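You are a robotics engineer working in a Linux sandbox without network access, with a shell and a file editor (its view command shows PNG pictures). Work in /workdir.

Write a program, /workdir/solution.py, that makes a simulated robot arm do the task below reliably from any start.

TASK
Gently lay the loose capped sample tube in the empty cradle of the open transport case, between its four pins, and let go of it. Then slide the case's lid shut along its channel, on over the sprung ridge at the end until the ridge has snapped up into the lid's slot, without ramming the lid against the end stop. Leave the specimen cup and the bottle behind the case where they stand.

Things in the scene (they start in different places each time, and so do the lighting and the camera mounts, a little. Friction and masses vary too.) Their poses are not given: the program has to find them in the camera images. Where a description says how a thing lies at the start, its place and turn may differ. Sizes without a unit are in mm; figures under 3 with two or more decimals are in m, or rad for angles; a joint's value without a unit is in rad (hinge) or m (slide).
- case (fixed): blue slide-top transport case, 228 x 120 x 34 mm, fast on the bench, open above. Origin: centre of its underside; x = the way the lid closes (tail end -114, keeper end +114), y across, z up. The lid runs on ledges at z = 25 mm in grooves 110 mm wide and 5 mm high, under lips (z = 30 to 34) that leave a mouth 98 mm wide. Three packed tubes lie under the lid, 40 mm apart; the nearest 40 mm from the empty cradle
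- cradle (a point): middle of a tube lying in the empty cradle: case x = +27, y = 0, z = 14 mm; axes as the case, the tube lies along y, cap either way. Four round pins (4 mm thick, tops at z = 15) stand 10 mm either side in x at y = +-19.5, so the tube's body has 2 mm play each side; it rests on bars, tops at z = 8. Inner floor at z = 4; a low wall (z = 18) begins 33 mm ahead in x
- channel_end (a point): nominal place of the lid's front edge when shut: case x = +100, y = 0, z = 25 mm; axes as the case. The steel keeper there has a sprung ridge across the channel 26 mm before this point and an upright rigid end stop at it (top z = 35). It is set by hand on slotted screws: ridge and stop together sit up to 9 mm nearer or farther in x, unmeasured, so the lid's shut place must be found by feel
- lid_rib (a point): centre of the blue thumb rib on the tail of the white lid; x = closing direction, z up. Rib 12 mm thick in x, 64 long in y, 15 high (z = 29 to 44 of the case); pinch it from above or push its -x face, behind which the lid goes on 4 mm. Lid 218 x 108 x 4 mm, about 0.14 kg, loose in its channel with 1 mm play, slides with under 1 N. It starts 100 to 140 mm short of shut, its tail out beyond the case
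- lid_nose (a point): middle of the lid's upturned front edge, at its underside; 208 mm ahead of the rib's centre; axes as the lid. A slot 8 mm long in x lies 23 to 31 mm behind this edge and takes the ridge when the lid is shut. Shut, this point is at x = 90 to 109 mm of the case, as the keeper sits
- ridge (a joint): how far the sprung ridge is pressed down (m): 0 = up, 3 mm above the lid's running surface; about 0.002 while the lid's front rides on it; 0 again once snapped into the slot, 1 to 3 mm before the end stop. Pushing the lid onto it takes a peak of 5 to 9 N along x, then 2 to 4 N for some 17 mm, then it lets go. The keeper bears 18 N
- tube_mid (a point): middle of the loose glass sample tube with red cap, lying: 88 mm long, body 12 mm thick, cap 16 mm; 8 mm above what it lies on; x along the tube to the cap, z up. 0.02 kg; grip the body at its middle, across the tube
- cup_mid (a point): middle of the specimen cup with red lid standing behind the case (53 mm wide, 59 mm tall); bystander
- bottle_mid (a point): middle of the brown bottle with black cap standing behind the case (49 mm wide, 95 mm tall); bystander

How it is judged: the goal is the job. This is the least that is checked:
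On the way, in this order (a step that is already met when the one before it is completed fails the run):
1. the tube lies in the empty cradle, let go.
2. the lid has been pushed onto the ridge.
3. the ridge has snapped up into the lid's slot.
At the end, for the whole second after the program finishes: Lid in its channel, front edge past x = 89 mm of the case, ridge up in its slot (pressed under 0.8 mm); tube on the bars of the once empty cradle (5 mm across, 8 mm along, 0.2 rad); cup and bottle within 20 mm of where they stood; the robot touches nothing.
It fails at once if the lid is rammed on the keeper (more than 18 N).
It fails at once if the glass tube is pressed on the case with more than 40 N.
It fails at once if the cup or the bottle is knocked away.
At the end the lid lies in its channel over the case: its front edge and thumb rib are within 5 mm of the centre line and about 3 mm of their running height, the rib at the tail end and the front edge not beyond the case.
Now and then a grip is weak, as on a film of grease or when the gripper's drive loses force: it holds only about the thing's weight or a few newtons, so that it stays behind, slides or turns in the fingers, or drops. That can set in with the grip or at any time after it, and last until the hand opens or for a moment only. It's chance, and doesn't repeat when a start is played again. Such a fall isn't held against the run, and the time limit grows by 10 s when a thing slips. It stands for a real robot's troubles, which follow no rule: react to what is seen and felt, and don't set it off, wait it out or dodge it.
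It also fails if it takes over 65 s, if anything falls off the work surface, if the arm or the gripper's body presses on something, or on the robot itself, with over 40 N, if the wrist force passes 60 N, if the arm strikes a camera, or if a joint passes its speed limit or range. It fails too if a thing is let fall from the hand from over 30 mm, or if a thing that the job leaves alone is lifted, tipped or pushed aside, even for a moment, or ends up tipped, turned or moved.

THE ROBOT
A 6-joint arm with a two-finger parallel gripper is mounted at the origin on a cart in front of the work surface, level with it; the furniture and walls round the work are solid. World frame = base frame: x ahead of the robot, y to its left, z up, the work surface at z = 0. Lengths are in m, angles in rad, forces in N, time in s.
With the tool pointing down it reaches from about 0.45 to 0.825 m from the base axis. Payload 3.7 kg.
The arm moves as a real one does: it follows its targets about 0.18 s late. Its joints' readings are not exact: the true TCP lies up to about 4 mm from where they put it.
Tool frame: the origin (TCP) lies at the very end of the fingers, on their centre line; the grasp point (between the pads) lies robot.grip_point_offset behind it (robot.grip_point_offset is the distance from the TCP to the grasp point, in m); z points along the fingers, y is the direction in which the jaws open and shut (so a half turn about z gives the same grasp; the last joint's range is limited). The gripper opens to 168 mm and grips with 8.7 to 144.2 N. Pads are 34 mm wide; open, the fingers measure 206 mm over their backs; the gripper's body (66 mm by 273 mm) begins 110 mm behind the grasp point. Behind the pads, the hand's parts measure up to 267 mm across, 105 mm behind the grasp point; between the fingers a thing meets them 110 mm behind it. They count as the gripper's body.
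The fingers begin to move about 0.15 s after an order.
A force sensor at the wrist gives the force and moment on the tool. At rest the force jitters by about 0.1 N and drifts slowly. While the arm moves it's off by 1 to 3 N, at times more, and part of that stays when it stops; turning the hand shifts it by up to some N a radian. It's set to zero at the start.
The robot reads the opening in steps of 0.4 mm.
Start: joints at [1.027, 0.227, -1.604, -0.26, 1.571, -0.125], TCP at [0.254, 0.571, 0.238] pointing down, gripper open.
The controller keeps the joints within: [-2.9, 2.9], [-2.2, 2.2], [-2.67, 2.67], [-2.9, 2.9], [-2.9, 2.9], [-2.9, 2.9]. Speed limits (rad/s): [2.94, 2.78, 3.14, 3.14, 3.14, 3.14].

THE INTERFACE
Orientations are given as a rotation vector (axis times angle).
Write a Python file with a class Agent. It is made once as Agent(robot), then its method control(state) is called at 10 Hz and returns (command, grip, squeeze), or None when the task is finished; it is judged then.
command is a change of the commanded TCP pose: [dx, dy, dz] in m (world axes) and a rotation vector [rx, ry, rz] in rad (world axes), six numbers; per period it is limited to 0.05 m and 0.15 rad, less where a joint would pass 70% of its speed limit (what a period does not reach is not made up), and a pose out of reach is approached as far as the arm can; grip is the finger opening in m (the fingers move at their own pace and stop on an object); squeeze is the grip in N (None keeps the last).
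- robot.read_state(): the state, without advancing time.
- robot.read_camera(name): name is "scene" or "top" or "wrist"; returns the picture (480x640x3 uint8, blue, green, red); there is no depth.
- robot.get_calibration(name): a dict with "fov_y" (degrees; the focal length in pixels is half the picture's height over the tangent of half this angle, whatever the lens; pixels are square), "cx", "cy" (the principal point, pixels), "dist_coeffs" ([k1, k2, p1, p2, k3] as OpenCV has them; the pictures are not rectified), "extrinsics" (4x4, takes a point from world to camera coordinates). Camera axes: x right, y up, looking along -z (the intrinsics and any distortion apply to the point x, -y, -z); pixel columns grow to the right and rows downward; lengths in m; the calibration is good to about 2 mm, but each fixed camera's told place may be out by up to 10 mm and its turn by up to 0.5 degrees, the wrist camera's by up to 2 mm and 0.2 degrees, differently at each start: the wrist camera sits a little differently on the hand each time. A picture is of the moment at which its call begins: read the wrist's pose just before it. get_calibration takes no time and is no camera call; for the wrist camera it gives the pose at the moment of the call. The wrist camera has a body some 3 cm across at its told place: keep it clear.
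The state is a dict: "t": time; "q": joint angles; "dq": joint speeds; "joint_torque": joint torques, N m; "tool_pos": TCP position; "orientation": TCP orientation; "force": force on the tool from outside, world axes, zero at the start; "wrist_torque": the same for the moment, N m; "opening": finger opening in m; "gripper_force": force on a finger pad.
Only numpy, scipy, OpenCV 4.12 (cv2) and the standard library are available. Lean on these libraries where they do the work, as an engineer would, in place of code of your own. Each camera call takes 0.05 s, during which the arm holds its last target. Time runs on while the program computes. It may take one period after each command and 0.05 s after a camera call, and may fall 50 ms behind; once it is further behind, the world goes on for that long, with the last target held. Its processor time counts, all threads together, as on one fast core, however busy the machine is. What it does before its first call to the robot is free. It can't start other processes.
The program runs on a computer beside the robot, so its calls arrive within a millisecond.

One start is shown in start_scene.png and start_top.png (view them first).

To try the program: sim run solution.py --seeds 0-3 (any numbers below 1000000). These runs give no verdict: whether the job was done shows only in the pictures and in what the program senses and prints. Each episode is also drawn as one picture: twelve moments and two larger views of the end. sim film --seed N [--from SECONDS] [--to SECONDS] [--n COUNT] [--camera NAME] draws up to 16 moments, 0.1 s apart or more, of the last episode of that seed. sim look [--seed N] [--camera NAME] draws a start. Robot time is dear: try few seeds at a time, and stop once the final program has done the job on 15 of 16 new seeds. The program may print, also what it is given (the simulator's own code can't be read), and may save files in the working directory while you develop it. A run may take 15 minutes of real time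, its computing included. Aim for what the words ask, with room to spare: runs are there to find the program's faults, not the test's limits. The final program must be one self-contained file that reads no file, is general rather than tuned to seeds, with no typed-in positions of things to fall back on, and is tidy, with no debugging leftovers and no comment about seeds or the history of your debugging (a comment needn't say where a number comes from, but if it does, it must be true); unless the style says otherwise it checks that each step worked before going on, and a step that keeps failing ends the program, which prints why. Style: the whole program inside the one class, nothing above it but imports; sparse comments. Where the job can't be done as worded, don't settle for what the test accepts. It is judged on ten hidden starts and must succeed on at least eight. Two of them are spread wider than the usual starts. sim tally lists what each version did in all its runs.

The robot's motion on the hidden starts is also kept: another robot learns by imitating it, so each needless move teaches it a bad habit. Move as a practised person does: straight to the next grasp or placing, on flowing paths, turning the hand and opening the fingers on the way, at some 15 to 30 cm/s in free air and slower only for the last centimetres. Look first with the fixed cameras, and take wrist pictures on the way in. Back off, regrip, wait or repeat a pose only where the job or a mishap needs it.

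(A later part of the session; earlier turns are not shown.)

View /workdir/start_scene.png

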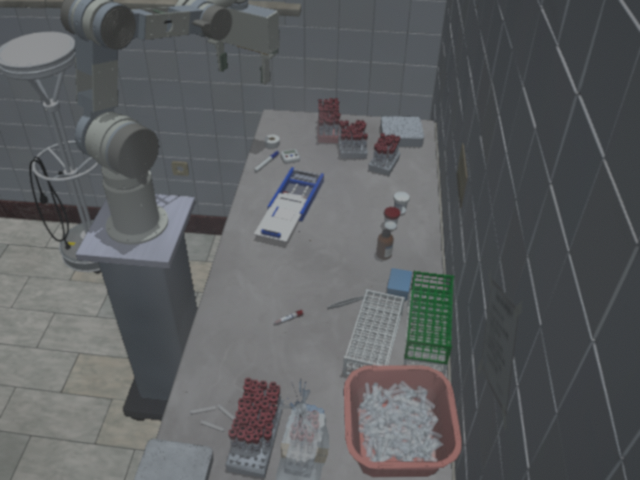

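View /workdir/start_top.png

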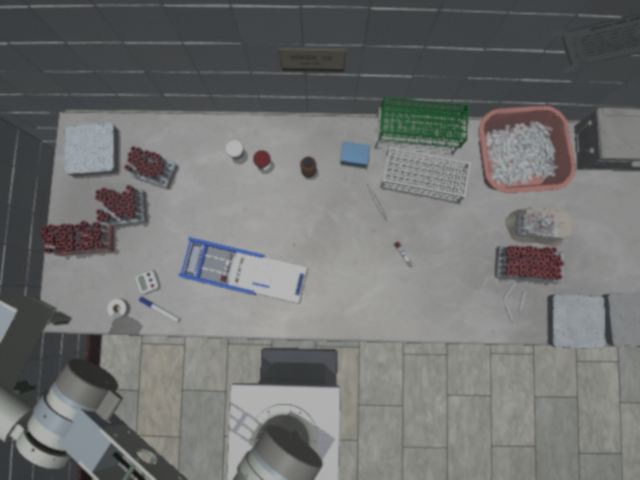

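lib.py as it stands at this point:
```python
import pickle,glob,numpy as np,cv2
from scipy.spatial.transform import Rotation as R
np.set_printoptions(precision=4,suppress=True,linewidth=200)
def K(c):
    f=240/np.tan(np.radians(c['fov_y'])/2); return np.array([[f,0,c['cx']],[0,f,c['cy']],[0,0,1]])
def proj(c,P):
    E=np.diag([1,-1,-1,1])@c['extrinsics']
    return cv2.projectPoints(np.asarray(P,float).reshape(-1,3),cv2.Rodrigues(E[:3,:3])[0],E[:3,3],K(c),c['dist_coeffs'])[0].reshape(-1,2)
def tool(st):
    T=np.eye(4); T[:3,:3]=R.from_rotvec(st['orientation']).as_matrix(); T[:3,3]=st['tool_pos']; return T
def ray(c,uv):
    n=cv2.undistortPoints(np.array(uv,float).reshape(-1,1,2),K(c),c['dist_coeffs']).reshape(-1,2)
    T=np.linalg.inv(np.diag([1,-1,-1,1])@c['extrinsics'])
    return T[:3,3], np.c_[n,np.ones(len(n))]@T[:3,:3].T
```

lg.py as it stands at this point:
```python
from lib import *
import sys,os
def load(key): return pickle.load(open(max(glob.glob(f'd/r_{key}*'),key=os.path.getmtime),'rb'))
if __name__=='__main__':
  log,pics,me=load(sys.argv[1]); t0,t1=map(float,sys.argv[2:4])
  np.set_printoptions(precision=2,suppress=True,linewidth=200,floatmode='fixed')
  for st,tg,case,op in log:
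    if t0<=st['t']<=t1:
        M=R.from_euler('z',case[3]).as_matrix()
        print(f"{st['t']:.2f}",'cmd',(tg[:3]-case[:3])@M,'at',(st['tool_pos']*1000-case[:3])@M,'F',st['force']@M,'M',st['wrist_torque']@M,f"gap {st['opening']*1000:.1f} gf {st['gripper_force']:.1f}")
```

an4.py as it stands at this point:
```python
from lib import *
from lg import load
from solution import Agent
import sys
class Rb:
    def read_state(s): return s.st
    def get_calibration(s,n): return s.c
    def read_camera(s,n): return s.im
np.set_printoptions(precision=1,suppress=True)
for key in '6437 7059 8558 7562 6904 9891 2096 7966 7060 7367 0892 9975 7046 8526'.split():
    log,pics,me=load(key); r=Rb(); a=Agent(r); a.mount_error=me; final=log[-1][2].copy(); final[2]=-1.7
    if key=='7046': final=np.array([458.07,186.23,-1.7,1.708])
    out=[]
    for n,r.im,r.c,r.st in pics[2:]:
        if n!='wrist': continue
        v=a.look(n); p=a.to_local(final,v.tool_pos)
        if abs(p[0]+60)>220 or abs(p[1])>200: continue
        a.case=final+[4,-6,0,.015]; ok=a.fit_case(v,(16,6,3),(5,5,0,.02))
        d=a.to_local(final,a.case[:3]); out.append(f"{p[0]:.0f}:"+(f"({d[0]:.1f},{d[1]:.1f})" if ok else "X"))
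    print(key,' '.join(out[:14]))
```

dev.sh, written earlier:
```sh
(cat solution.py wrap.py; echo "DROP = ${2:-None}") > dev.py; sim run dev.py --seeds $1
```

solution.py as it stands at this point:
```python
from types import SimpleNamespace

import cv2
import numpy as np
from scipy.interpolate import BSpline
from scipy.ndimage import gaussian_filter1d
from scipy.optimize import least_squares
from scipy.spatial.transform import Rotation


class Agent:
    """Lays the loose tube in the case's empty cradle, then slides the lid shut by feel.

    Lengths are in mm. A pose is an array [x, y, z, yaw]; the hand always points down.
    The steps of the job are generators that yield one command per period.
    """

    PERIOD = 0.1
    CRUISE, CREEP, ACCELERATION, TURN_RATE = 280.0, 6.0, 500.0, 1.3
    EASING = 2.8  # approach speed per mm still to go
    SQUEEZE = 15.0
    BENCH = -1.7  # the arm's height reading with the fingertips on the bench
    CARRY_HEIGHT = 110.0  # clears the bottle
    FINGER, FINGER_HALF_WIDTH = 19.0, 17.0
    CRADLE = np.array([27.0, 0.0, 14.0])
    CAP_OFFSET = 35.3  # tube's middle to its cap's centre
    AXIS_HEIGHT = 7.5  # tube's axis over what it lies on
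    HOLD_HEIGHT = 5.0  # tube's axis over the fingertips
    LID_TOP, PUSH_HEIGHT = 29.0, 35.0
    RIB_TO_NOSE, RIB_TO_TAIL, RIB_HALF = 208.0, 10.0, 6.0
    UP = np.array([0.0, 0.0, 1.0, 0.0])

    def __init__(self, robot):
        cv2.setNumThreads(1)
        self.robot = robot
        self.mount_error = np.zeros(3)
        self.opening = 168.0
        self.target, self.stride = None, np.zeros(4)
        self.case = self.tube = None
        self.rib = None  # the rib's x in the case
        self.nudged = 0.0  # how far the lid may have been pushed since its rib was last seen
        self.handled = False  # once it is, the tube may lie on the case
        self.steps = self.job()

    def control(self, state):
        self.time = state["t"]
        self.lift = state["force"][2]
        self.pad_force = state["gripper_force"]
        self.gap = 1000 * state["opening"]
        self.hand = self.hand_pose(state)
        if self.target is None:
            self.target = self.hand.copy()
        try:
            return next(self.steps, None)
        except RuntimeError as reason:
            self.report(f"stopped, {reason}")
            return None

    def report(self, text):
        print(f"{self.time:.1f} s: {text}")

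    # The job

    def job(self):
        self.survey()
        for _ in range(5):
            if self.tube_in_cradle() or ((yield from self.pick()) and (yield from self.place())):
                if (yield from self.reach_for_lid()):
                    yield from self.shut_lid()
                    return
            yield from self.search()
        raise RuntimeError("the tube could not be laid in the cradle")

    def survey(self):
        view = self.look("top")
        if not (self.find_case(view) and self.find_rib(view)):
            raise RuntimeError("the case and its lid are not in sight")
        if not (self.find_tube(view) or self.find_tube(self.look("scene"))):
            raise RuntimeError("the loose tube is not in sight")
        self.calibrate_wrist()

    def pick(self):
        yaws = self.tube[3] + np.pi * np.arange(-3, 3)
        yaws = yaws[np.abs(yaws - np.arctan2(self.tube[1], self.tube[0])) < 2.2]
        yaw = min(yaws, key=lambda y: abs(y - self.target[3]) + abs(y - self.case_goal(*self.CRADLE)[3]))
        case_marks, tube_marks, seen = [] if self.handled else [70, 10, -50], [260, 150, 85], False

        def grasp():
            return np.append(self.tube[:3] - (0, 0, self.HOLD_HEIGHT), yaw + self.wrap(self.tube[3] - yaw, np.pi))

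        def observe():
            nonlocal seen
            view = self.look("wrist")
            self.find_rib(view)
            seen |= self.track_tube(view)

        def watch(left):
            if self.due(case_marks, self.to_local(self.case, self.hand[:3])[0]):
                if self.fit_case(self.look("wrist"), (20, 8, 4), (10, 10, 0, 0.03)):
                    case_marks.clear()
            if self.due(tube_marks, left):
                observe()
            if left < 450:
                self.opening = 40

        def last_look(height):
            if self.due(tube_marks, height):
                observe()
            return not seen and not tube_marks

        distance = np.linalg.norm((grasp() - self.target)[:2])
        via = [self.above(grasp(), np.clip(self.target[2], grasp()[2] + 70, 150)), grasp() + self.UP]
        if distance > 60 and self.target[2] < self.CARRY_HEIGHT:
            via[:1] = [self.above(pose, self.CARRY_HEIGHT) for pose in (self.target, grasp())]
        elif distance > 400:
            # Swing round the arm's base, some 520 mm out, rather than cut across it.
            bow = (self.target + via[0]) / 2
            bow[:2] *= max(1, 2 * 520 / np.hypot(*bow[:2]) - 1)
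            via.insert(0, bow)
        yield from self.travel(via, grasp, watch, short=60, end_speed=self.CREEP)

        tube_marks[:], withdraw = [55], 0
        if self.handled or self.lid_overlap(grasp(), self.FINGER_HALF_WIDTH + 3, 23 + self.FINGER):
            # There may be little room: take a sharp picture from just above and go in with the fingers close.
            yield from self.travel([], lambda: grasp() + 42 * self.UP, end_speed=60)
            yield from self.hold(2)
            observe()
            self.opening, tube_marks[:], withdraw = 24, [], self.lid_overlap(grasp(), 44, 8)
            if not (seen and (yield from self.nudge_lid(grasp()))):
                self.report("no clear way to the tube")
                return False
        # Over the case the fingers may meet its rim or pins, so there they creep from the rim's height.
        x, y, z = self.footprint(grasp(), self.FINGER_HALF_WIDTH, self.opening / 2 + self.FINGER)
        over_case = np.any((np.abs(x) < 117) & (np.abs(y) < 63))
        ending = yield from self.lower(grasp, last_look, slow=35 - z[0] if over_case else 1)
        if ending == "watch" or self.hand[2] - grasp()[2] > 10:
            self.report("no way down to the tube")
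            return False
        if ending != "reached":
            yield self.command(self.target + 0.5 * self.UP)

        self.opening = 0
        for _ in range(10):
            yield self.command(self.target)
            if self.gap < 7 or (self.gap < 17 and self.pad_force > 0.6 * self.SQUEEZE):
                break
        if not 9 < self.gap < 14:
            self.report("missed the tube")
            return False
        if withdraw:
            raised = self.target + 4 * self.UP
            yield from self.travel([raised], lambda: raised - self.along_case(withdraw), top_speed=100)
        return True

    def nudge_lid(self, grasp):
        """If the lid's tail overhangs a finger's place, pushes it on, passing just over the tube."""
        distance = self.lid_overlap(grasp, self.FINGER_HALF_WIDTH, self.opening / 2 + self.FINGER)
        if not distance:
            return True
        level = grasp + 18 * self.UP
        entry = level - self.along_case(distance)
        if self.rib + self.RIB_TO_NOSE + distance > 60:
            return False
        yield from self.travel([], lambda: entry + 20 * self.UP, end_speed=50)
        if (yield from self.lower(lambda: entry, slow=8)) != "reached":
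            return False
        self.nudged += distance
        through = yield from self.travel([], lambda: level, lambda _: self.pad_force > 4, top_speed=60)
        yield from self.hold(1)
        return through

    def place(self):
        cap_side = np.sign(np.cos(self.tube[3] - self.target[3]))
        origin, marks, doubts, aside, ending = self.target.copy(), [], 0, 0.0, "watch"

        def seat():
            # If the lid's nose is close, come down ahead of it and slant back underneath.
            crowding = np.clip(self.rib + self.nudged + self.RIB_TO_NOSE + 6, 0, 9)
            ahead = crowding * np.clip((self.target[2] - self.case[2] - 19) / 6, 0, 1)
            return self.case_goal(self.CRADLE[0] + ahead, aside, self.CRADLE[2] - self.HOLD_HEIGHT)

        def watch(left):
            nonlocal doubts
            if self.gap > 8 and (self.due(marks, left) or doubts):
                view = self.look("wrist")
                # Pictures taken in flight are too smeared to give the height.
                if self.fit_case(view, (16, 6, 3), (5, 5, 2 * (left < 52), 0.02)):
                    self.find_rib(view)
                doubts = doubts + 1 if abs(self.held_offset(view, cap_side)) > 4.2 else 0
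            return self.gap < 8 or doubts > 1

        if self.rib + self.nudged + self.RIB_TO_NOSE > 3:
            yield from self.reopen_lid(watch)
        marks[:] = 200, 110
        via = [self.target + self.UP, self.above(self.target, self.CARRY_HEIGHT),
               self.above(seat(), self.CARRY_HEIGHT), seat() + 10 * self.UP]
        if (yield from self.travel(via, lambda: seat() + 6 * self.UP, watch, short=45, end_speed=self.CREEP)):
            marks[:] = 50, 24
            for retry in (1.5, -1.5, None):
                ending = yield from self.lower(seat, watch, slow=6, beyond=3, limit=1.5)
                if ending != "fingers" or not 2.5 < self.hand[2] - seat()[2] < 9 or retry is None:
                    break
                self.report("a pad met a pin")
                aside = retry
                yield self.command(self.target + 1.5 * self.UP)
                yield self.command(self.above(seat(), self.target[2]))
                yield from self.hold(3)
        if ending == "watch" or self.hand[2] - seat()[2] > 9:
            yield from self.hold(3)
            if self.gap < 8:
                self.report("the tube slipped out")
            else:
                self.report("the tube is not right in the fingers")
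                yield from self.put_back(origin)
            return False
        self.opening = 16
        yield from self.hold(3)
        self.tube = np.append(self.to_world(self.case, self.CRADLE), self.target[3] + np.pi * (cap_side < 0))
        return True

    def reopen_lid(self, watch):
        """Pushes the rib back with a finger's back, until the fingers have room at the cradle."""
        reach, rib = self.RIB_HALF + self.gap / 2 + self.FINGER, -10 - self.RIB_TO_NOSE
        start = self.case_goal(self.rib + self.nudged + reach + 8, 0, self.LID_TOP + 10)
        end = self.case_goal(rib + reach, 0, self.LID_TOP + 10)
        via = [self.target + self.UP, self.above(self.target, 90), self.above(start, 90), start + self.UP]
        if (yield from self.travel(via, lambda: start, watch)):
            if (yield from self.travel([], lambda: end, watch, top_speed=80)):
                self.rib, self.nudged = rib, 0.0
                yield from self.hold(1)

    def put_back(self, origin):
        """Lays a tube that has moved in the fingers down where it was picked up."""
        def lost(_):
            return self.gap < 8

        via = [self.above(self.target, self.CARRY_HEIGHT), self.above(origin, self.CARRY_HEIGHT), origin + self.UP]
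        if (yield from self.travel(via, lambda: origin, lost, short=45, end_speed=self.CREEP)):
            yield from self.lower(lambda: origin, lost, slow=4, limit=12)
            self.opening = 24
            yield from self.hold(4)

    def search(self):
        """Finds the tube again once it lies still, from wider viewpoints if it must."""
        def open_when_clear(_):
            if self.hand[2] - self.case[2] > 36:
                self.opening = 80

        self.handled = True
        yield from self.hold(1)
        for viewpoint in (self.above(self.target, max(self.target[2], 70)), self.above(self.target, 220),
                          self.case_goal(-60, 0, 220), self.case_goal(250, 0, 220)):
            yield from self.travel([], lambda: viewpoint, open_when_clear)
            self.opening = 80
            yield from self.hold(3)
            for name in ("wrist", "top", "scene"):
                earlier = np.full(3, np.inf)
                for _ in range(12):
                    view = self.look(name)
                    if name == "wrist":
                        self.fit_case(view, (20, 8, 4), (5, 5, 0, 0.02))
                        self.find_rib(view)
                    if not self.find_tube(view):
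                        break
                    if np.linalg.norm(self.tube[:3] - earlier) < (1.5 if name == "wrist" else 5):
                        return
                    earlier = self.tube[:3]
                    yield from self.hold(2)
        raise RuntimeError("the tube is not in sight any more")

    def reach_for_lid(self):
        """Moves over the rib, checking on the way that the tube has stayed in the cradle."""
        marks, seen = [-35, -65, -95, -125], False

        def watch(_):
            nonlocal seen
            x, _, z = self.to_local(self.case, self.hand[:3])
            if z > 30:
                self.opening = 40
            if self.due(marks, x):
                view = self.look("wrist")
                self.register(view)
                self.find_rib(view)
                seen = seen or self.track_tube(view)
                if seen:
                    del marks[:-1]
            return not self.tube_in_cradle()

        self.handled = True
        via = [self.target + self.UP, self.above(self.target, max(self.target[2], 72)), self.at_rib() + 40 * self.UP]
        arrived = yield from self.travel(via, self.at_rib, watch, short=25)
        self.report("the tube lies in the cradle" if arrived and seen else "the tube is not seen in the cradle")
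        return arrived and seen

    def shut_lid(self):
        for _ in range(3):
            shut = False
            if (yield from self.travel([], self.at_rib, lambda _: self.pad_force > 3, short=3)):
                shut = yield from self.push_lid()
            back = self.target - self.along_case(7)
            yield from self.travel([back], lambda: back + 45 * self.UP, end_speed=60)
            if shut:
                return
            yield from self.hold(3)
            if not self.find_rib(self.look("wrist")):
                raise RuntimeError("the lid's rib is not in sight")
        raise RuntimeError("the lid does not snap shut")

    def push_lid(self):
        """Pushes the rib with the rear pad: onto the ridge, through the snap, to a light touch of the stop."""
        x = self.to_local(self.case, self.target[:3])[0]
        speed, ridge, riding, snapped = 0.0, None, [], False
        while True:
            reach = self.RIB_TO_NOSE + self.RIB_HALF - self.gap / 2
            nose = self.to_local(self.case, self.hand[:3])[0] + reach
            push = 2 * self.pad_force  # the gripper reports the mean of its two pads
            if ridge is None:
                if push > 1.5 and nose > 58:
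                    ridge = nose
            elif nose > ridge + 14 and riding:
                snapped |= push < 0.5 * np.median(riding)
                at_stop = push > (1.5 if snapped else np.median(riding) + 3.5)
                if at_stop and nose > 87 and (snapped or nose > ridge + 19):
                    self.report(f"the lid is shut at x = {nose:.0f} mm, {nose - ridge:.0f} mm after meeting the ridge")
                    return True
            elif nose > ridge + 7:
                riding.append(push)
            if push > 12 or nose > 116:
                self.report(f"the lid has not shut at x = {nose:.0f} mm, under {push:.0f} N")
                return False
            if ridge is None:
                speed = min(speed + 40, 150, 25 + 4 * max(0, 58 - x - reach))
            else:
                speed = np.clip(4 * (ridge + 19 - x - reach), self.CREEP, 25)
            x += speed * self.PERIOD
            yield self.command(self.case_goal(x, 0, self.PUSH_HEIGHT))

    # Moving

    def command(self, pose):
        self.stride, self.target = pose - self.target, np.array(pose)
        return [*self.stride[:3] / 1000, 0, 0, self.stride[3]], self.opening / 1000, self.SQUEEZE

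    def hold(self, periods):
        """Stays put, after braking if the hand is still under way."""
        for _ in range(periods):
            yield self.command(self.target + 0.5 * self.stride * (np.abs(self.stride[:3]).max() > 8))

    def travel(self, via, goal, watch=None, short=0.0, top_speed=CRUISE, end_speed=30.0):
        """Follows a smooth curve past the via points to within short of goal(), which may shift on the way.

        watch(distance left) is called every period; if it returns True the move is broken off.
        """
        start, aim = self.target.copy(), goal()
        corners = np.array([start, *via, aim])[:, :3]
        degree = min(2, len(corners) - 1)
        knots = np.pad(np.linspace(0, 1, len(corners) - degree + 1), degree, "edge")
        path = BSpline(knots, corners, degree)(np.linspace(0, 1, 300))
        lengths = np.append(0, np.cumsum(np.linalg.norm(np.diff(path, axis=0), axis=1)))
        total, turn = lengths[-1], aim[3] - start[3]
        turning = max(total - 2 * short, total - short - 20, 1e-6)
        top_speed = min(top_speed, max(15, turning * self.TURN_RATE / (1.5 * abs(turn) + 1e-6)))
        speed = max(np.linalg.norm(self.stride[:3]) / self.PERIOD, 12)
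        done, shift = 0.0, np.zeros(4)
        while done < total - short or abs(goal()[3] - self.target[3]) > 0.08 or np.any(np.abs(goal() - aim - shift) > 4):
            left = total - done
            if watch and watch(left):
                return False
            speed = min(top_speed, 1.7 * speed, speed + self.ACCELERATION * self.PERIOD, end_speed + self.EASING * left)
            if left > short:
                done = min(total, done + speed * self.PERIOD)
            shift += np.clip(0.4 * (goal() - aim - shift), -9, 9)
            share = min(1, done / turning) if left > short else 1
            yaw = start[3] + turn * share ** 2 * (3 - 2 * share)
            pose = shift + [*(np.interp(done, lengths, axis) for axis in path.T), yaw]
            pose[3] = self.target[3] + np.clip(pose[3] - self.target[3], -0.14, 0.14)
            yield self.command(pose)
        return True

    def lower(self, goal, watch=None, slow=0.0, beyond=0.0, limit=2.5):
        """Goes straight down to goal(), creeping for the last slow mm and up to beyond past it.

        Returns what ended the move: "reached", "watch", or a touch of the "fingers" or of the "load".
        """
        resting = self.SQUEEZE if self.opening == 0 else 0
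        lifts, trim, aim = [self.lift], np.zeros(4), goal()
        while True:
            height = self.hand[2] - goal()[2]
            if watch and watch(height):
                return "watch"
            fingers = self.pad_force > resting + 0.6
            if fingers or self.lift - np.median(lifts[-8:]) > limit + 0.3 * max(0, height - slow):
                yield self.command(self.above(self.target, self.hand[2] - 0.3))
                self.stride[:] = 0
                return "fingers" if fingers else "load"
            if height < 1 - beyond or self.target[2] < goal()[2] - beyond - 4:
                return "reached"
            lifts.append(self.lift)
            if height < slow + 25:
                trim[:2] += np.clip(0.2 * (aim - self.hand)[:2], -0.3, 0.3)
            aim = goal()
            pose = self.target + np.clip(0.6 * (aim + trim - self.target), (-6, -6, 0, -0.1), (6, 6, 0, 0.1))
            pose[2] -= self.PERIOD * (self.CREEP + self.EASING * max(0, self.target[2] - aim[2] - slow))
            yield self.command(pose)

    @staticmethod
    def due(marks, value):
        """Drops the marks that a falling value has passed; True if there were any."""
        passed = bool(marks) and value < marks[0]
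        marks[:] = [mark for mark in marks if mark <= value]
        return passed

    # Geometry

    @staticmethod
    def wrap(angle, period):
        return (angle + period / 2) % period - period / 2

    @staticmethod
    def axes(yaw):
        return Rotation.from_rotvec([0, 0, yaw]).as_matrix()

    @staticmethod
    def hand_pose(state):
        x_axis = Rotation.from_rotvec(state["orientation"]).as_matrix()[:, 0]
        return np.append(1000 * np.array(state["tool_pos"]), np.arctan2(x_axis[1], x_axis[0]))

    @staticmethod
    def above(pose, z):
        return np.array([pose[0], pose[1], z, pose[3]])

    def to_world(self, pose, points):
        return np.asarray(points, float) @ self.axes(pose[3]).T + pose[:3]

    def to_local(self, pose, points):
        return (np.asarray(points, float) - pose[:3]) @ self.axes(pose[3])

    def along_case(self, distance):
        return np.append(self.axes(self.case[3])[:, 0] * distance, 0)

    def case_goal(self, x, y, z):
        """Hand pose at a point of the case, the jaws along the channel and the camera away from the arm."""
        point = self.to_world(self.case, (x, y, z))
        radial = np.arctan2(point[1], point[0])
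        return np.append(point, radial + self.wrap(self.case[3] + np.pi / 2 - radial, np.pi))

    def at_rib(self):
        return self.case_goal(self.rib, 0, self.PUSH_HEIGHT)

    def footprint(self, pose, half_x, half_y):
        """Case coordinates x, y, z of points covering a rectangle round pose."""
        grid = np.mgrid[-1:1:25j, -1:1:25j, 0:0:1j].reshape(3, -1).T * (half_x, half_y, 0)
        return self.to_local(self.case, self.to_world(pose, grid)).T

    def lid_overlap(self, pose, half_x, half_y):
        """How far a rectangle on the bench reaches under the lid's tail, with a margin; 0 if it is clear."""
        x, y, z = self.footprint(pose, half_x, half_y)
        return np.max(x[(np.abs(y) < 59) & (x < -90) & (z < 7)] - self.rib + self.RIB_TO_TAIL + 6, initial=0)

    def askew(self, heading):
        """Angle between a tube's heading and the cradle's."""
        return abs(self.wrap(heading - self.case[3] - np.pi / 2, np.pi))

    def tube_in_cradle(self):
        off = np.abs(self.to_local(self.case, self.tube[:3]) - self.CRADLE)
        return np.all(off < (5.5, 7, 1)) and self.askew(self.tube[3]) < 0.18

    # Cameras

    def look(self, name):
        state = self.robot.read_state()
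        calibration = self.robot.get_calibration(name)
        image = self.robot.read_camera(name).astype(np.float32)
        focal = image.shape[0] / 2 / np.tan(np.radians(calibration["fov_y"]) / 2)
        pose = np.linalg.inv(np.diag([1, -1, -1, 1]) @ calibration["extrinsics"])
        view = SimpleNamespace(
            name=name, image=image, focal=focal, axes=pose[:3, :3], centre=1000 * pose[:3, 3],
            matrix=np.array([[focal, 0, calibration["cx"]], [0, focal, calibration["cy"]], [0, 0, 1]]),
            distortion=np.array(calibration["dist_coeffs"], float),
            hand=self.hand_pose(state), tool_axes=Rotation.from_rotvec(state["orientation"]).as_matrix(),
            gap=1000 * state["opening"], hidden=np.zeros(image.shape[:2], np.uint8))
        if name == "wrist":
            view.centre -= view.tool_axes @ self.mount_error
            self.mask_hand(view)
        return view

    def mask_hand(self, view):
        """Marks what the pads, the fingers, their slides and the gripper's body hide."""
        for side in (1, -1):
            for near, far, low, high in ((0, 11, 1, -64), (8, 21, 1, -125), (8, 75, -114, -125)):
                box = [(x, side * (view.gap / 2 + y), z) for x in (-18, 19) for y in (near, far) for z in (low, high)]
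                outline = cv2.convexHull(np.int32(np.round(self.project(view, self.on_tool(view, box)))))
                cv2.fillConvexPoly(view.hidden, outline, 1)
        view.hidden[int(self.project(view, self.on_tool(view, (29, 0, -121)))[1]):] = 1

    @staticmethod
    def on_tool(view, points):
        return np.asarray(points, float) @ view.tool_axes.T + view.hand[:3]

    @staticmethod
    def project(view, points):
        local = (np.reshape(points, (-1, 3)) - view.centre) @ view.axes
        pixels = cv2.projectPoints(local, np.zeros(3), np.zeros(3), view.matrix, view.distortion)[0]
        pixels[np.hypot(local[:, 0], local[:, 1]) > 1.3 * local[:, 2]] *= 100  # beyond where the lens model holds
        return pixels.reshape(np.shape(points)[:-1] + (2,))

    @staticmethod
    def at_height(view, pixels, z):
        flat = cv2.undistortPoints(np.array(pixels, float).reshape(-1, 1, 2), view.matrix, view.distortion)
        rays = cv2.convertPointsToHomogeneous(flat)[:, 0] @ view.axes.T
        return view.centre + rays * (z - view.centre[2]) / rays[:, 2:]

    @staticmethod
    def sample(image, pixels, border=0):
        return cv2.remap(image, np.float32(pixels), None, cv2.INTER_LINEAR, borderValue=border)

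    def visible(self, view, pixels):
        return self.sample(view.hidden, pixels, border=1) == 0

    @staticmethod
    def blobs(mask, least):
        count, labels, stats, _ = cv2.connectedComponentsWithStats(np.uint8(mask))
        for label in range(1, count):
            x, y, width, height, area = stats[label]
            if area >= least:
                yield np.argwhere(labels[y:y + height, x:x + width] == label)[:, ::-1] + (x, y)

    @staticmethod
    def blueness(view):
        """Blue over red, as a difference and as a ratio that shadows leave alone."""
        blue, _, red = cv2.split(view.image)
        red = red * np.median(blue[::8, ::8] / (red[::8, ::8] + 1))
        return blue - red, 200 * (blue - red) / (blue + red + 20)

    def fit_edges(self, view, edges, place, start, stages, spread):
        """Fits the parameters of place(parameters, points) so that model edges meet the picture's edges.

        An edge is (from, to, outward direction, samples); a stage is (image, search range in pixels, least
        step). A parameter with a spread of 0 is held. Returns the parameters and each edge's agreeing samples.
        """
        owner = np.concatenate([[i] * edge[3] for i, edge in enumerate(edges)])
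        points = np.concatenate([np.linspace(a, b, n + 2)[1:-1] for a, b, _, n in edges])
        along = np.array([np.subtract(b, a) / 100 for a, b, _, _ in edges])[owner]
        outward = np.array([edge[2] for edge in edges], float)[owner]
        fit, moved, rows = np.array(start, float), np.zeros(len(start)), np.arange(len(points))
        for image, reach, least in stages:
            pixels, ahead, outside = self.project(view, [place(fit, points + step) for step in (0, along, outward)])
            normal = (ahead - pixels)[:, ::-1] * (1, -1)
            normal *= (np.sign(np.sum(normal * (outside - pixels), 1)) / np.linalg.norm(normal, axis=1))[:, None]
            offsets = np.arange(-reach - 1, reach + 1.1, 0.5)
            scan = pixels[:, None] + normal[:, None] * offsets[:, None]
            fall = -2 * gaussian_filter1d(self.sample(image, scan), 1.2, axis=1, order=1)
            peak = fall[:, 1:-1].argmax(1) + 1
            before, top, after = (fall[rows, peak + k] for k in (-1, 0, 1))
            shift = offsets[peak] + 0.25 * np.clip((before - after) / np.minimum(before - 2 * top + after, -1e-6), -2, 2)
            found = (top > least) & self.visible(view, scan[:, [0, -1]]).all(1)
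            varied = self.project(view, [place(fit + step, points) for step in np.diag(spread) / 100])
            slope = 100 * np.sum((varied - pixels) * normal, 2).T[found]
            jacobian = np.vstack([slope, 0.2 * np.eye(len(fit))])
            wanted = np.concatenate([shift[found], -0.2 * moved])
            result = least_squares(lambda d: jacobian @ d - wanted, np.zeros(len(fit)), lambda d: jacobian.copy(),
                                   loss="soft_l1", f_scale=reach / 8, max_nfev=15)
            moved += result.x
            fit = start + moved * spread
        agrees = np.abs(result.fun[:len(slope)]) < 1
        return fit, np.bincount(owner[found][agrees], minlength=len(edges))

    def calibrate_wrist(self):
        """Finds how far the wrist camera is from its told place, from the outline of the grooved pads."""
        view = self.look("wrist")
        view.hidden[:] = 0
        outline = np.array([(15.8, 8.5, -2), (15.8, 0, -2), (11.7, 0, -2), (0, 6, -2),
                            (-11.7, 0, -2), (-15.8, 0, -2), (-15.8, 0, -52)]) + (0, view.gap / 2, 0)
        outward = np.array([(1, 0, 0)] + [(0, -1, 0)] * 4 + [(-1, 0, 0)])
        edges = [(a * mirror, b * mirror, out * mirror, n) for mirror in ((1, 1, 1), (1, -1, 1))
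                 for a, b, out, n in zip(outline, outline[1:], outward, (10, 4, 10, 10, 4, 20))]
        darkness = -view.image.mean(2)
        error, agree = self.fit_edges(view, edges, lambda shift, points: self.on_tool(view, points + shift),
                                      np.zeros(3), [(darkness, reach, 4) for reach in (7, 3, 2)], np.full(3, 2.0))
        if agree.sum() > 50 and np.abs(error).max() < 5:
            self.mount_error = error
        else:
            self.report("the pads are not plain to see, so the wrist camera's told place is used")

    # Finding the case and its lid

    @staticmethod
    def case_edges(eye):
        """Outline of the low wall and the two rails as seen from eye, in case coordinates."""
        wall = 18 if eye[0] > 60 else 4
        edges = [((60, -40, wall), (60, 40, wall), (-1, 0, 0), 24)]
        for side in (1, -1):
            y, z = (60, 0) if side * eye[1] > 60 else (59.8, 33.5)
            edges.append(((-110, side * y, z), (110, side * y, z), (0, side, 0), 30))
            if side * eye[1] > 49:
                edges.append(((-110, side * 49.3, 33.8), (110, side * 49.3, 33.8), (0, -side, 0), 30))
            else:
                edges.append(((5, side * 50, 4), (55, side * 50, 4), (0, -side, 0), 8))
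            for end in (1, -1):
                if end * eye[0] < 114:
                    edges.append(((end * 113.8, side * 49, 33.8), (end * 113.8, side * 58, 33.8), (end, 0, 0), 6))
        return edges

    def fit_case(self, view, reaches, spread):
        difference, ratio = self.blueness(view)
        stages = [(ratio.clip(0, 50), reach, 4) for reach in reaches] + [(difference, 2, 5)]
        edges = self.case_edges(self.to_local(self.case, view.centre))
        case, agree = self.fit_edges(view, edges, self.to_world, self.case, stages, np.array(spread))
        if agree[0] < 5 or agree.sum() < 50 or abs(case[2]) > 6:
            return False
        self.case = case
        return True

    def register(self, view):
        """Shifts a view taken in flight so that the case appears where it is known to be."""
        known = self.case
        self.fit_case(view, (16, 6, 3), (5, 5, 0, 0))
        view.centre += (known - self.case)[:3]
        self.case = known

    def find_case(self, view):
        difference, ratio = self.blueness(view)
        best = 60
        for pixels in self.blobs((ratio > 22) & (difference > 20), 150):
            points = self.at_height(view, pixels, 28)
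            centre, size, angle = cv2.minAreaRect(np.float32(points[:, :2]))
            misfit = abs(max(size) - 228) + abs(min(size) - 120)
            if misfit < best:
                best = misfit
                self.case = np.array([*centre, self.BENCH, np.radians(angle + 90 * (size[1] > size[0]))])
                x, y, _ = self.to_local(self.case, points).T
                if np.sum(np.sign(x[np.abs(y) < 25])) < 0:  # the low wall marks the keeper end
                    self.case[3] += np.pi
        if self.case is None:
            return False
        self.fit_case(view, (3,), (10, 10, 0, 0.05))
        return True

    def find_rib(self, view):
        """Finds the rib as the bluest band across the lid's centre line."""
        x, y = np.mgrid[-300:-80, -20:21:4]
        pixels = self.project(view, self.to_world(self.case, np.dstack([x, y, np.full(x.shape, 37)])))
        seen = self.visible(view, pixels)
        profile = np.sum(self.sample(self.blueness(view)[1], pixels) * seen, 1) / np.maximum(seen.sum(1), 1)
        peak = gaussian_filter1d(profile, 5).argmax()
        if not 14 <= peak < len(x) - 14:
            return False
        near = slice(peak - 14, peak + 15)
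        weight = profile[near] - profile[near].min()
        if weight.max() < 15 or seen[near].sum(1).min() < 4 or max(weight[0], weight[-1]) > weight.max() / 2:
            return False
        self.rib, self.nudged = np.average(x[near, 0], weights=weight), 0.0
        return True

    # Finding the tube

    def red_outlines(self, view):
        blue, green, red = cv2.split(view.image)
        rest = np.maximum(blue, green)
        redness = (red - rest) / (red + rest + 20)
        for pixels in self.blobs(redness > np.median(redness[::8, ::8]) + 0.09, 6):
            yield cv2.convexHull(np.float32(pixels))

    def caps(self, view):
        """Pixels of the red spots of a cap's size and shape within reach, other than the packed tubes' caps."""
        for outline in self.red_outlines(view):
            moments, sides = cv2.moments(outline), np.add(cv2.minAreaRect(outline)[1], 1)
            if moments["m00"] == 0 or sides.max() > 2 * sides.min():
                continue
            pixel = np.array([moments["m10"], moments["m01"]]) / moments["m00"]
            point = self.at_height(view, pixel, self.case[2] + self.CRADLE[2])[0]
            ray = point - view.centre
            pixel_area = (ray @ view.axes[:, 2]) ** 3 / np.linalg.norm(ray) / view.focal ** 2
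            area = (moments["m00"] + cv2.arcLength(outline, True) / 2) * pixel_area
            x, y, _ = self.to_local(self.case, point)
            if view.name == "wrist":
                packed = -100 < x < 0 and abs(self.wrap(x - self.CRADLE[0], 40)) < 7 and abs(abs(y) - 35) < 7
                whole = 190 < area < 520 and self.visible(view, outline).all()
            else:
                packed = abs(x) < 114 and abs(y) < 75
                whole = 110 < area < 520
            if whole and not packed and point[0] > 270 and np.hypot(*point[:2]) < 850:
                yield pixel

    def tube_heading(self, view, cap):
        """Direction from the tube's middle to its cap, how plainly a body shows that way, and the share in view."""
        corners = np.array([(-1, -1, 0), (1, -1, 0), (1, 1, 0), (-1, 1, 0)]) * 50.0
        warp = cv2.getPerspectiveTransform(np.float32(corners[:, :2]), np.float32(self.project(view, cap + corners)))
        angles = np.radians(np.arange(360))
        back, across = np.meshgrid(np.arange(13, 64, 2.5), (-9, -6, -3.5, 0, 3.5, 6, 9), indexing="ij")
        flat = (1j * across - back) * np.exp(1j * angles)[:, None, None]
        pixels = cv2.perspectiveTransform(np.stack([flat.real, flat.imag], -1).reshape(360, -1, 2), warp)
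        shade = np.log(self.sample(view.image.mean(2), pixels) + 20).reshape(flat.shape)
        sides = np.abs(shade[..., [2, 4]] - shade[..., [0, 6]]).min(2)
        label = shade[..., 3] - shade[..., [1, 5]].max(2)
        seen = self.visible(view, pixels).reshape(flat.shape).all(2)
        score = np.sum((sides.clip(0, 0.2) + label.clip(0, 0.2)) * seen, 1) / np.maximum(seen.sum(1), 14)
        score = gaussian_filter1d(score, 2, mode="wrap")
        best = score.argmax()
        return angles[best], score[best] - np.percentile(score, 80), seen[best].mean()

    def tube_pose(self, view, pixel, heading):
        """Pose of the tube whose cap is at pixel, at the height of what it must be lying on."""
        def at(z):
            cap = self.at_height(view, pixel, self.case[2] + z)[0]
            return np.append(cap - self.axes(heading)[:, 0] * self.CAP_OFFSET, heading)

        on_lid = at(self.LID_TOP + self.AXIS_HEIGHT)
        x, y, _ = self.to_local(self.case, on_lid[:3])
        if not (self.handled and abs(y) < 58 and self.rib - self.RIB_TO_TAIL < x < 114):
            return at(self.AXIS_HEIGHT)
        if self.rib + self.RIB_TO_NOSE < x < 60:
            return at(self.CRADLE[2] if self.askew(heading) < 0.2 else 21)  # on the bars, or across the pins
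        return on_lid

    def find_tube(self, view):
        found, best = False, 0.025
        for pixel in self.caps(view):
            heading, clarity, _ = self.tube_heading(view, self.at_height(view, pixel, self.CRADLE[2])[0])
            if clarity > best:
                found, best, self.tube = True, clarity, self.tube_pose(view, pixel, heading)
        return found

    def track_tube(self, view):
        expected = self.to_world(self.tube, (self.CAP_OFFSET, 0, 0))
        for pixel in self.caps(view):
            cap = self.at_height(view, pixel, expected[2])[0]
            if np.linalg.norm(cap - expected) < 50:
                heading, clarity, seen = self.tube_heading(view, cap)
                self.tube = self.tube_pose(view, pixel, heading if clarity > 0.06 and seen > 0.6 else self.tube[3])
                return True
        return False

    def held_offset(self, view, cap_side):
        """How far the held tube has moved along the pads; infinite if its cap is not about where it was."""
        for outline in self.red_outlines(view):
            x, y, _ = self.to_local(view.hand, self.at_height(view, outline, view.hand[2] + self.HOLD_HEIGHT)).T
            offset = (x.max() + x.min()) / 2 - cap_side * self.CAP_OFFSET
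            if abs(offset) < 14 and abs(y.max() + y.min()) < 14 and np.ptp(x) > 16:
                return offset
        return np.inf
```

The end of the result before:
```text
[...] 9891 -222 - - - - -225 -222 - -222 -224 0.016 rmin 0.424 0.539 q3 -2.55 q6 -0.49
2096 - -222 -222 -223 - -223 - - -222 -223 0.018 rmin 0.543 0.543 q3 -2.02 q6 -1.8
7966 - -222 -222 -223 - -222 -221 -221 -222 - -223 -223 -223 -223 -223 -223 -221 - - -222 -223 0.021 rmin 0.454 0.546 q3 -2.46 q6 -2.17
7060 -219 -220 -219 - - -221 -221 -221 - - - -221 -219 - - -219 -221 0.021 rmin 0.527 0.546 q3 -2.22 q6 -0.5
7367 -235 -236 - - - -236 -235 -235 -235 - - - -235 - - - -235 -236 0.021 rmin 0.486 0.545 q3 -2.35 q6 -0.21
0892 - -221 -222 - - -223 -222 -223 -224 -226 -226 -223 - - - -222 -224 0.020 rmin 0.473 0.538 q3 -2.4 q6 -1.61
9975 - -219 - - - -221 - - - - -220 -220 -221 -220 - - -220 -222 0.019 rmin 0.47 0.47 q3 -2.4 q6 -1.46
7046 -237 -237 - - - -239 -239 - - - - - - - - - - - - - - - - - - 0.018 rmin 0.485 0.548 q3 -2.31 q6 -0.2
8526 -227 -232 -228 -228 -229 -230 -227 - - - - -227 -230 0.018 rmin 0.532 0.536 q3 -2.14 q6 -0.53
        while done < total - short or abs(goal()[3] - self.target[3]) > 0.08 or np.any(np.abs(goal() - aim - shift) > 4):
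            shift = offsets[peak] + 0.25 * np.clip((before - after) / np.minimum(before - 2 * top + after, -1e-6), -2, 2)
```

```bash
cd /workdir; python3 - <<'E'
s=open('solution.py').read()
s=s.replace('''        while done < total - short or abs(goal()[3] - self.target[3]) > 0.08 or np.any(np.abs(goal() - aim - shift) > 4):
''','''        while done < total - short or abs(goal()[3] - self.target[3]) > 0.08 or max(abs(goal() - aim - shift)) > 4:
''')
s=s.replace('''            shift = offsets[peak] + 0.25 * np.clip((before - after) / np.minimum(before - 2 * top + after, -1e-6), -2, 2)
''','''            bend = np.minimum(before - 2 * top + after, -1e-6)
            shift = offsets[peak] + 0.25 * np.clip((before - after) / bend, -2, 2)
''')
open('solution.py','w').write(s)
E
cat > dev2.sh <<'E'
(cat solution.py wrap.py; echo "DROP = None"; cat) > dev.py; sim run dev.py --seeds $1
E
bash dev.sh 32,2
bash dev2.sh 12 <<'E'
_A=Agent
class Agent(_A):
    def place(s):
        s.mount_error=s.mount_error+[2.0,0,0]
        return (yield from super().place())
E
bash dev2.sh 13 <<'E'
_A=Agent
class Agent(_A):
    n=0
    def held_offset(s,v,c):
        s.n+=1
        return 9 if s.n<3 else super().held_offset(v,c)
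E
```

```text
seed 32: stopped at 12.52 s: the force at the wrist passed 60 N (12.52 s)
  peaks (forces smoothed over 0.04 s; joint_speed as a share of its limit): {'wrist_N': 66.72, 'joint_speed': 0.57}
seed 2: ran (21.15 s)
  peaks (forces smoothed over 0.04 s; joint_speed as a share of its limit): {'wrist_N': 9.96, 'joint_speed': 0.22}
  printed:
    15.2 s: the tube lies in the cradle
    19.1 s: the lid is shut at x = 102 mm, 23 mm after meeting the ridge
    REC 6437
seed 2 drawn, picture: /workdir/pics/film_22_2.png
seed 32 drawn, picture: /workdir/pics/film_22_32.png
2 run
seed 12: ran (22.15 s)
  peaks (forces smoothed over 0.04 s; joint_speed as a share of its limit): {'wrist_N': 8.71, 'joint_speed': 0.21}
  printed:
    11.8 s: a pad met a pin
    12.8 s: a pad met a pin
    16.8 s: the tube lies in the cradle
    20.1 s: the lid is shut at x = 97 mm, 22 mm after meeting the ridge
    REC 9925
seed 12 drawn, picture: /workdir/pics/film_23_12.png
1 run
seed 13: ran (29.95 s)
  peaks (forces smoothed over 0.04 s; joint_speed as a share of its limit): {'wrist_N': 13.03, 'joint_speed': 0.52}
  printed:
    8.7 s: the tube is not right in the fingers
    24.8 s: the tube lies in the cradle
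    27.9 s: the lid is shut at x = 92 mm, 22 mm after meeting the ridge
    REC 6054
seed 13 drawn, picture: /workdir/pics/film_24_13.png
1 run
```

```bash
cd /workdir; sim film --seed 32 --from 4.2 --to 12.5 --n 16 --camera wrist
```

```text
picture: /workdir/pics/part_1_32.png
```

View /workdir/pics/part_1_32.png

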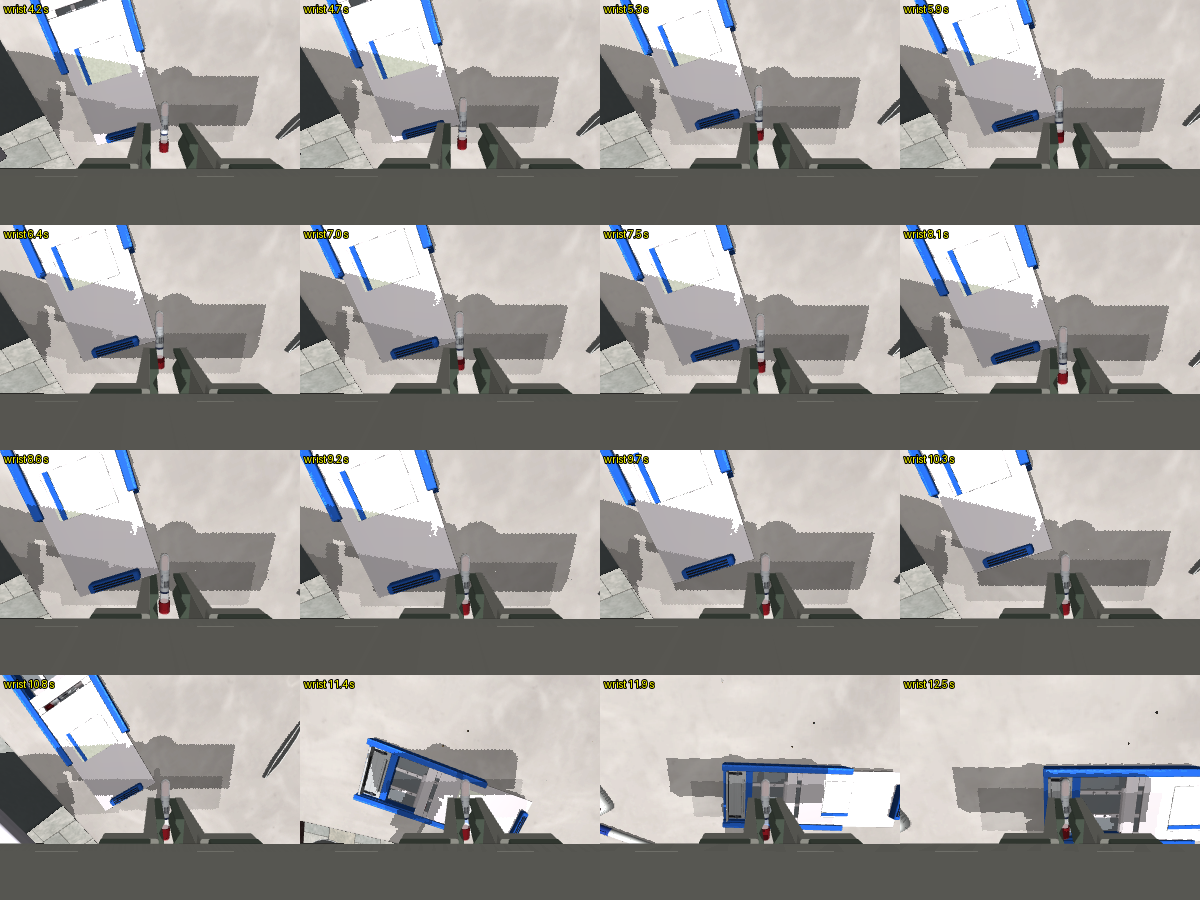

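```bash
cd /workdir; bash dev2.sh 32 <<'E'
_A=Agent
class Agent(_A):
    def fit_case(s,v,r,sp):
        ok=super().fit_case(v,r,sp); print('fit',s.time,ok,s.case,s.rib,s.nudged); return ok
    def job(s):
        for c in super().job():
            if s.time>12.25: return
            yield c
E
```

```text
seed 32: ran (12.51 s)
  peaks (forces smoothed over 0.04 s; joint_speed as a share of its limit): {'wrist_N': 62.24, 'joint_speed': 0.57}
  printed:
    fit 0.0 True [432.81  63.68  -1.7    1.48] None 0.0
    fit 2.6 True [432.5   87.21  -1.7    1.49] -223.65640658785208 0.0
    fit 11.35 False [432.5   87.21  -1.7    1.49] -262.6536596282523 20.86585547153925
    fit 11.7 True [434.    99.23  -1.7    1.48] -262.6536596282523 20.86585547153925
    fit 12.25 False [434.    99.23  -1.7    1.48] -256.37625403775934 0.0
    REC 7562
seed 32 drawn, picture: /workdir/pics/film_25_32.png
1 run
```

```bash
cd /workdir; python3 - <<'E'
s=open('solution.py').read()
def rep(a,b,n=1):
    global s
    assert s.count(a)==n,(a,s.count(a)); s=s.replace(a,b)
a=s.index("    def fit_case(self"); b=s.index("    def register")
s=s[:a]+'''    def align_case(self, view, blue):
        """Slides a plan of the rails and the low wall over the picture to where it fits best."""
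        x, y = np.mgrid[-165:166:3, -105:106:3]
        pixels = self.project(view, self.to_world(self.case, np.dstack([x, y, np.full(x.shape, 32)])))
        picture = (self.sample(blue, pixels) - 0.3) * self.visible(view, pixels)
        plan = (np.abs(x) <= 114) & (np.abs(y) <= 60) & ((np.abs(y) > 49) | (np.abs(x - 66) < 7))
        match = cv2.matchTemplate(np.float32(picture), np.float32(plan[12:-12, 12:-12] - 0.2), cv2.TM_CCORR)
        shift = 3 * (np.array(cv2.minMaxLoc(match)[3][::-1]) - 12)
        return np.append(self.to_world(self.case, (*shift, 0)), self.case[3])

    def fit_case(self, view, free_height=False):
        difference, ratio = self.blueness(view)
        blue = ratio.clip(0, 50)
        rough = self.align_case(view, blue / 50)
        reaches = (10, 5, 3) if view.name == "wrist" else (3,)
        case, agree = self.fit_edges(
            view, self.case_edges(self.to_local(rough, view.centre)), self.to_world, rough,
            [(blue, reach, 4) for reach in reaches] + [(difference, 2, 5)], np.array([5, 5, 2 * free_height, 0.03]))
        if agree[0] < 5 or agree.sum() < 50 or abs(case[2]) > 6:
            return False
        self.case = case
        return True

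'''+s[b:]
rep('self.fit_case(self.look("wrist"), (20, 8, 4), (10, 10, 0, 0.03))','self.fit_case(self.look("wrist"))')
rep('''                if self.fit_case(view, (16, 6, 3), (5, 5, 2 * (left < 52), 0.02)):
                    self.find_rib(view)
''','''                if self.fit_case(view, free_height=left < 52):
                    located = True
                    self.find_rib(view)
''')
rep("            nonlocal doubts\n","            nonlocal doubts, located\n")
rep('''        origin, marks, doubts, aside, ending = self.target.copy(), [], 0, 0.0, "watch"
''','''        origin, marks, doubts, located, aside, ending = self.target.copy(), [], 0, False, 0.0, "watch"
''')
rep('''            marks[:] = 50, 24
''','''            if not located:
                yield from self.hold(4)
                if not self.fit_case(self.look("wrist"), free_height=True):
                    raise RuntimeError("the wrist camera cannot make out the case")
                yield from self.travel([], lambda: self.above(seat(), self.target[2]))
            marks[:] = 50, 24
''')
rep("self.fit_case(view, (20, 8, 4), (5, 5, 0, 0.02))","self.fit_case(view)")
rep("self.fit_case(view, (16, 6, 3), (5, 5, 0, 0))","self.fit_case(view)")
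rep("self.fit_case(view, (3,), (10, 10, 0, 0.05))","self.fit_case(view)")
rep('''        view.centre += (known - self.case)[:3]
''','''        view.centre += self.to_world(known, self.CRADLE) - self.to_world(self.case, self.CRADLE)
''')
open('solution.py','w').write(s)
E
cat > an4.py <<'E'
from lib import *
from lg import load
from solution import Agent
import sys,time,os
class Rb:
    def read_state(s): return s.st
    def get_calibration(s,n): return s.c
    def read_camera(s,n): return s.im
rng=np.random.default_rng(0); tm=0
for f in sorted(glob.glob('d/r_[0-9][0-9][0-9][0-9]_*')):
    key=f[4:8]; log,pics,me=pickle.load(open(f,'rb')); r=Rb(); a=Agent(r); a.mount_error=me; final=log[-1][2].copy(); final[2]=-1.7
    if key=='7046': final=np.array([458.07,186.23,-1.7,1.708])
    if key=='7562': final=np.array([429.21,43.31,-1.7,1.478])
    out=[]
    for n,r.im,r.c,r.st in pics[2:]:
        if n!='wrist': continue
        v=a.look(n); p=a.to_local(final,v.hand[:3]); E=[]
        for k in range(8):
            a.case=final+[rng.choice([-1,1])*rng.uniform(10,25),rng.choice([-1,1])*rng.uniform(10,28),0,rng.uniform(-.025,.025)]; t=time.time()
            if a.fit_case(v): E.append(np.abs(a.to_local(final,a.case[:3])).max())
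            tm=max(tm,time.time()-t)
        if E or (abs(p[0]+40)<130 and abs(p[1])<150): out.append(f"{p[0]:.0f}:{len(E)}/{max(E,default=0):.0f}")
    print(key,' '.join(out[:16]))
print(tm)
E
python3 an4.py; python3 - <<'E'
exec(open('/workdir/an5.py').read().split("for key")[0])
E
```

```text
0892 54:8/1 -61:8/1 -60:0/0 -78:8/2 -136:8/3 -162:8/3 -168:0/0 -93:8/2 -2:0/0 27:8/0 28:8/0 -46:8/1 -130:8/2
2096 55:8/0 -137:8/1 1:0/0 27:8/0 -46:8/1 -130:8/17
6054 77:8/37 -122:8/1 -90:3/1 -122:8/1 -51:3/1 27:8/42 27:8/43 -47:6/1 -132:8/18
6437 56:8/1 -81:0/0 -194:7/2 -120:8/3 -8:8/2 29:8/0 -47:8/1 -131:8/19
6437 56:8/1 -82:8/1 -197:4/2 -125:6/3 -39:8/3 30:8/0 30:8/0 -46:8/1 -130:6/19
6904 -89:8/2 -192:2/4 -132:5/2 6:8/1 28:8/0 -47:8/1 -129:7/20
7046 59:8/1 -144:8/5 -24:0/0 40:8/0 40:8/0 40:8/0 46:8/0 45:8/0 45:8/0 45:8/0 46:8/0 46:8/0 46:8/0 46:8/0 46:8/0 45:8/0
7059 78:8/4 -254:4/5 -94:8/9 7:8/2 33:8/0 -46:8/1 -129:4/4
7060 63:8/0 -95:8/2 -95:8/2 -95:8/2 -156:6/2 -116:8/2 -8:0/0 28:8/0 28:8/0 -46:8/1 -130:8/17
7367 56:8/36 -129:0/0 -58:4/1 -58:5/1 -58:5/1 -108:2/1 -151:3/17 -103:4/1 -5:4/44 28:7/42 28:8/42 -46:2/1 -130:8/18
7562 88:7/6 -50:8/5 -122:8/9 -4:8/3 34:8/0 -46:8/1 -131:2/4
7562 85:3/5 -26:8/4 -135:8/1 -87:8/6 -4:8/2 81:8/0
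7966 51:8/36 -118:4/2 -34:3/1 27:8/43 28:8/44 -46:3/1 -130:8/20
8526 58:8/1 -244:3/5 -136:4/3 -25:8/1 28:8/0 28:8/0 27:8/0 27:8/0 -39:8/1 -148:8/15
8558 70:8/1 -117:8/1 -12:8/1 26:8/0 -49:8/1 -132:8/2
9891 54:8/1 -118:2/2 -8:8/1 28:8/0 -47:8/1 -129:0/0
9925 72:8/40 -133:3/2 -49:8/1 27:8/0 28:8/0 -46:8/1 -130:8/21
9975 61:8/41 -128:3/2 41:8/0 41:8/0 41:8/0 15:7/1 -50:8/1 -115:3/1 -101:7/2 -27:8/1 27:8/0 27:5/0 -50:8/1 -135:8/18
0.016216039657592773
0:-21,556,-393 1:-22,645,-215 2:-21,527,-245 3:-55,568,-328 4:-14,563,-253 5:-68,543,-220 6:-14,530,-219 7:-21,437,-215 8:-27,587,-292 9:-26,554,-276 10:-18,467,-322 11:-12,380,-395 12:-9,435,-353 13:-55,624,-306 14:-23,473,-447 15:-23,562,-331 16:-25,464,-442 17:-18,523,-347 18:-16,500,-477 19:-17,480,-238 20:-14,574,-370 21:-8,368,-379 22:-23,561,-332 23:-14,582,-265 24:-16,419,-377 25:-65,428,-267 26:-16,535,-442 27:-20,461,-172 28:-65,399,-181 29:-71,587,-352 30:-19,615,-264 31:-9,494,-299 32:-12,478,-173 33:-23,462,-389 34:-18,415,-286 35:-56,519,-256 36:-23,460,-441 37:-25,485,-475 38:-22,483,-365 39:-8,485,-257 40:-19,536,-351 41:-24,524,-395 42:-70,525,-259 43:-20,507,-343
```

```bash
cd /workdir; python3 - <<'E'
s=open('solution.py').read()
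a=s.index("        plan = (np.abs(x) <= 114)"); b=s.index("        shift = 3 * (")
s=s[:a]+'''        inside = (np.abs(x) <= 114) & (np.abs(y) <= 60)
        plan = np.select([inside & (np.abs(y) > 49), inside & (x > 64), inside & (x >= 60)], [1, 0, 0.5], -0.5)
        match = cv2.matchTemplate(np.float32(picture), np.float32(plan[12:-12, 12:-12]), cv2.TM_CCORR)
'''+s[b:]
s=s.replace('''over the picture to where it fits best."""''','''over the picture; the keeper's end is left open."""''')
open('solution.py','w').write(s)
E
python3 an4.py; python3 - <<'E'
exec(open('/workdir/an5.py').read().split("for key")[0])
E
```

```text
0892 54:8/1 -61:8/1 -60:0/0 -78:8/2 -136:6/3 -162:0/0 -168:0/0 -93:8/2 -2:0/0 27:8/0 28:8/0 -46:8/1 -130:1/2
2096 55:8/0 -137:8/1 1:0/0 27:8/0 -46:8/1 -130:8/17
6054 77:8/37 -122:8/1 -90:8/1 -122:8/1 -51:8/1 27:8/0 27:8/0 -47:8/1 -132:8/18
6437 56:8/1 -81:0/0 -194:4/2 -120:8/3 -8:8/2 29:8/0 -47:8/1 -131:8/19
6437 56:8/1 -82:8/1 -125:4/3 -39:8/3 30:8/0 30:8/0 -46:8/1 -130:6/19
6904 -89:8/2 -132:3/2 6:8/1 28:8/0 -47:8/1 -129:8/20
7046 59:8/1 -144:0/0 -24:0/0 40:8/0 40:8/0 40:8/0 46:8/0 45:8/0 45:8/0 45:8/0 46:8/0 46:8/0 46:8/0 46:8/0 46:8/0 45:8/0
7059 78:8/4 -254:2/5 -94:8/9 7:8/2 33:8/0 -46:8/1 -129:5/4
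7060 63:8/0 -95:8/2 -95:8/2 -95:7/2 -156:6/2 -116:8/2 -8:0/0 28:8/0 28:8/0 -46:8/1 -130:8/17
7367 56:8/1 -129:4/2 -58:8/1 -58:8/1 -58:8/1 -108:8/1 -151:4/17 -103:8/1 -5:0/0 28:8/0 28:8/0 -46:8/1 -130:8/18
7562 88:7/6 -50:8/5 -122:8/9 -4:8/3 34:8/0 -46:8/1 -131:0/0
7562 85:4/5 -26:8/4 -135:8/1 -87:8/6 -4:8/2 81:8/0
7966 51:8/1 -250:1/62 -118:8/2 -34:8/1 27:8/0 28:8/0 -46:8/1 -130:1/20
8526 58:8/1 -136:5/3 -25:8/1 28:8/0 28:8/0 27:8/0 27:8/0 -39:8/1 -148:8/15
8558 70:8/1 -117:6/1 -12:8/1 26:8/0 -49:8/1 -132:6/20
9891 54:8/1 -118:6/2 -8:8/1 28:8/0 -47:8/1 -129:1/3
9925 72:8/1 -133:8/2 -49:8/1 27:8/0 28:8/0 -46:8/1 -130:7/21
9975 61:8/1 -128:6/2 41:8/0 41:8/0 41:8/0 15:8/1 -50:8/1 -115:6/1 -101:8/2 -27:8/1 27:8/0 27:8/0 -50:8/1 -135:8/18
0.012692928314208984
0:-21,556,-393 1:-22,645,-215 2:-21,527,-245 3:-11,568,-328 4:-14,563,-253 5:-22,543,-220 6:-14,530,-219 7:-21,437,-215 8:-27,587,-292 9:-26,554,-276 10:-18,467,-322 11:-12,380,-395 12:-9,435,-353 13:-11,624,-306 14:-23,473,-447 15:-23,562,-331 16:-25,464,-442 17:-18,523,-347 18:-16,500,-477 19:-17,480,-238 20:-14,574,-370 21:-8,368,-379 22:-23,561,-332 23:-14,582,-265 24:-16,419,-377 25:-25,428,-267 26:-16,535,-442 27:-20,461,-172 28:-20,399,-181 29:-25,587,-352 30:-19,615,-264 31:-9,494,-299 32:-12,478,-173 33:-23,462,-389 34:-18,415,-286 35:-13,519,-256 36:-23,460,-441 37:-25,485,-475 38:-22,483,-365 39:-8,485,-257 40:-19,536,-351 41:-24,524,-395 42:-25,525,-259 43:-20,507,-343
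```

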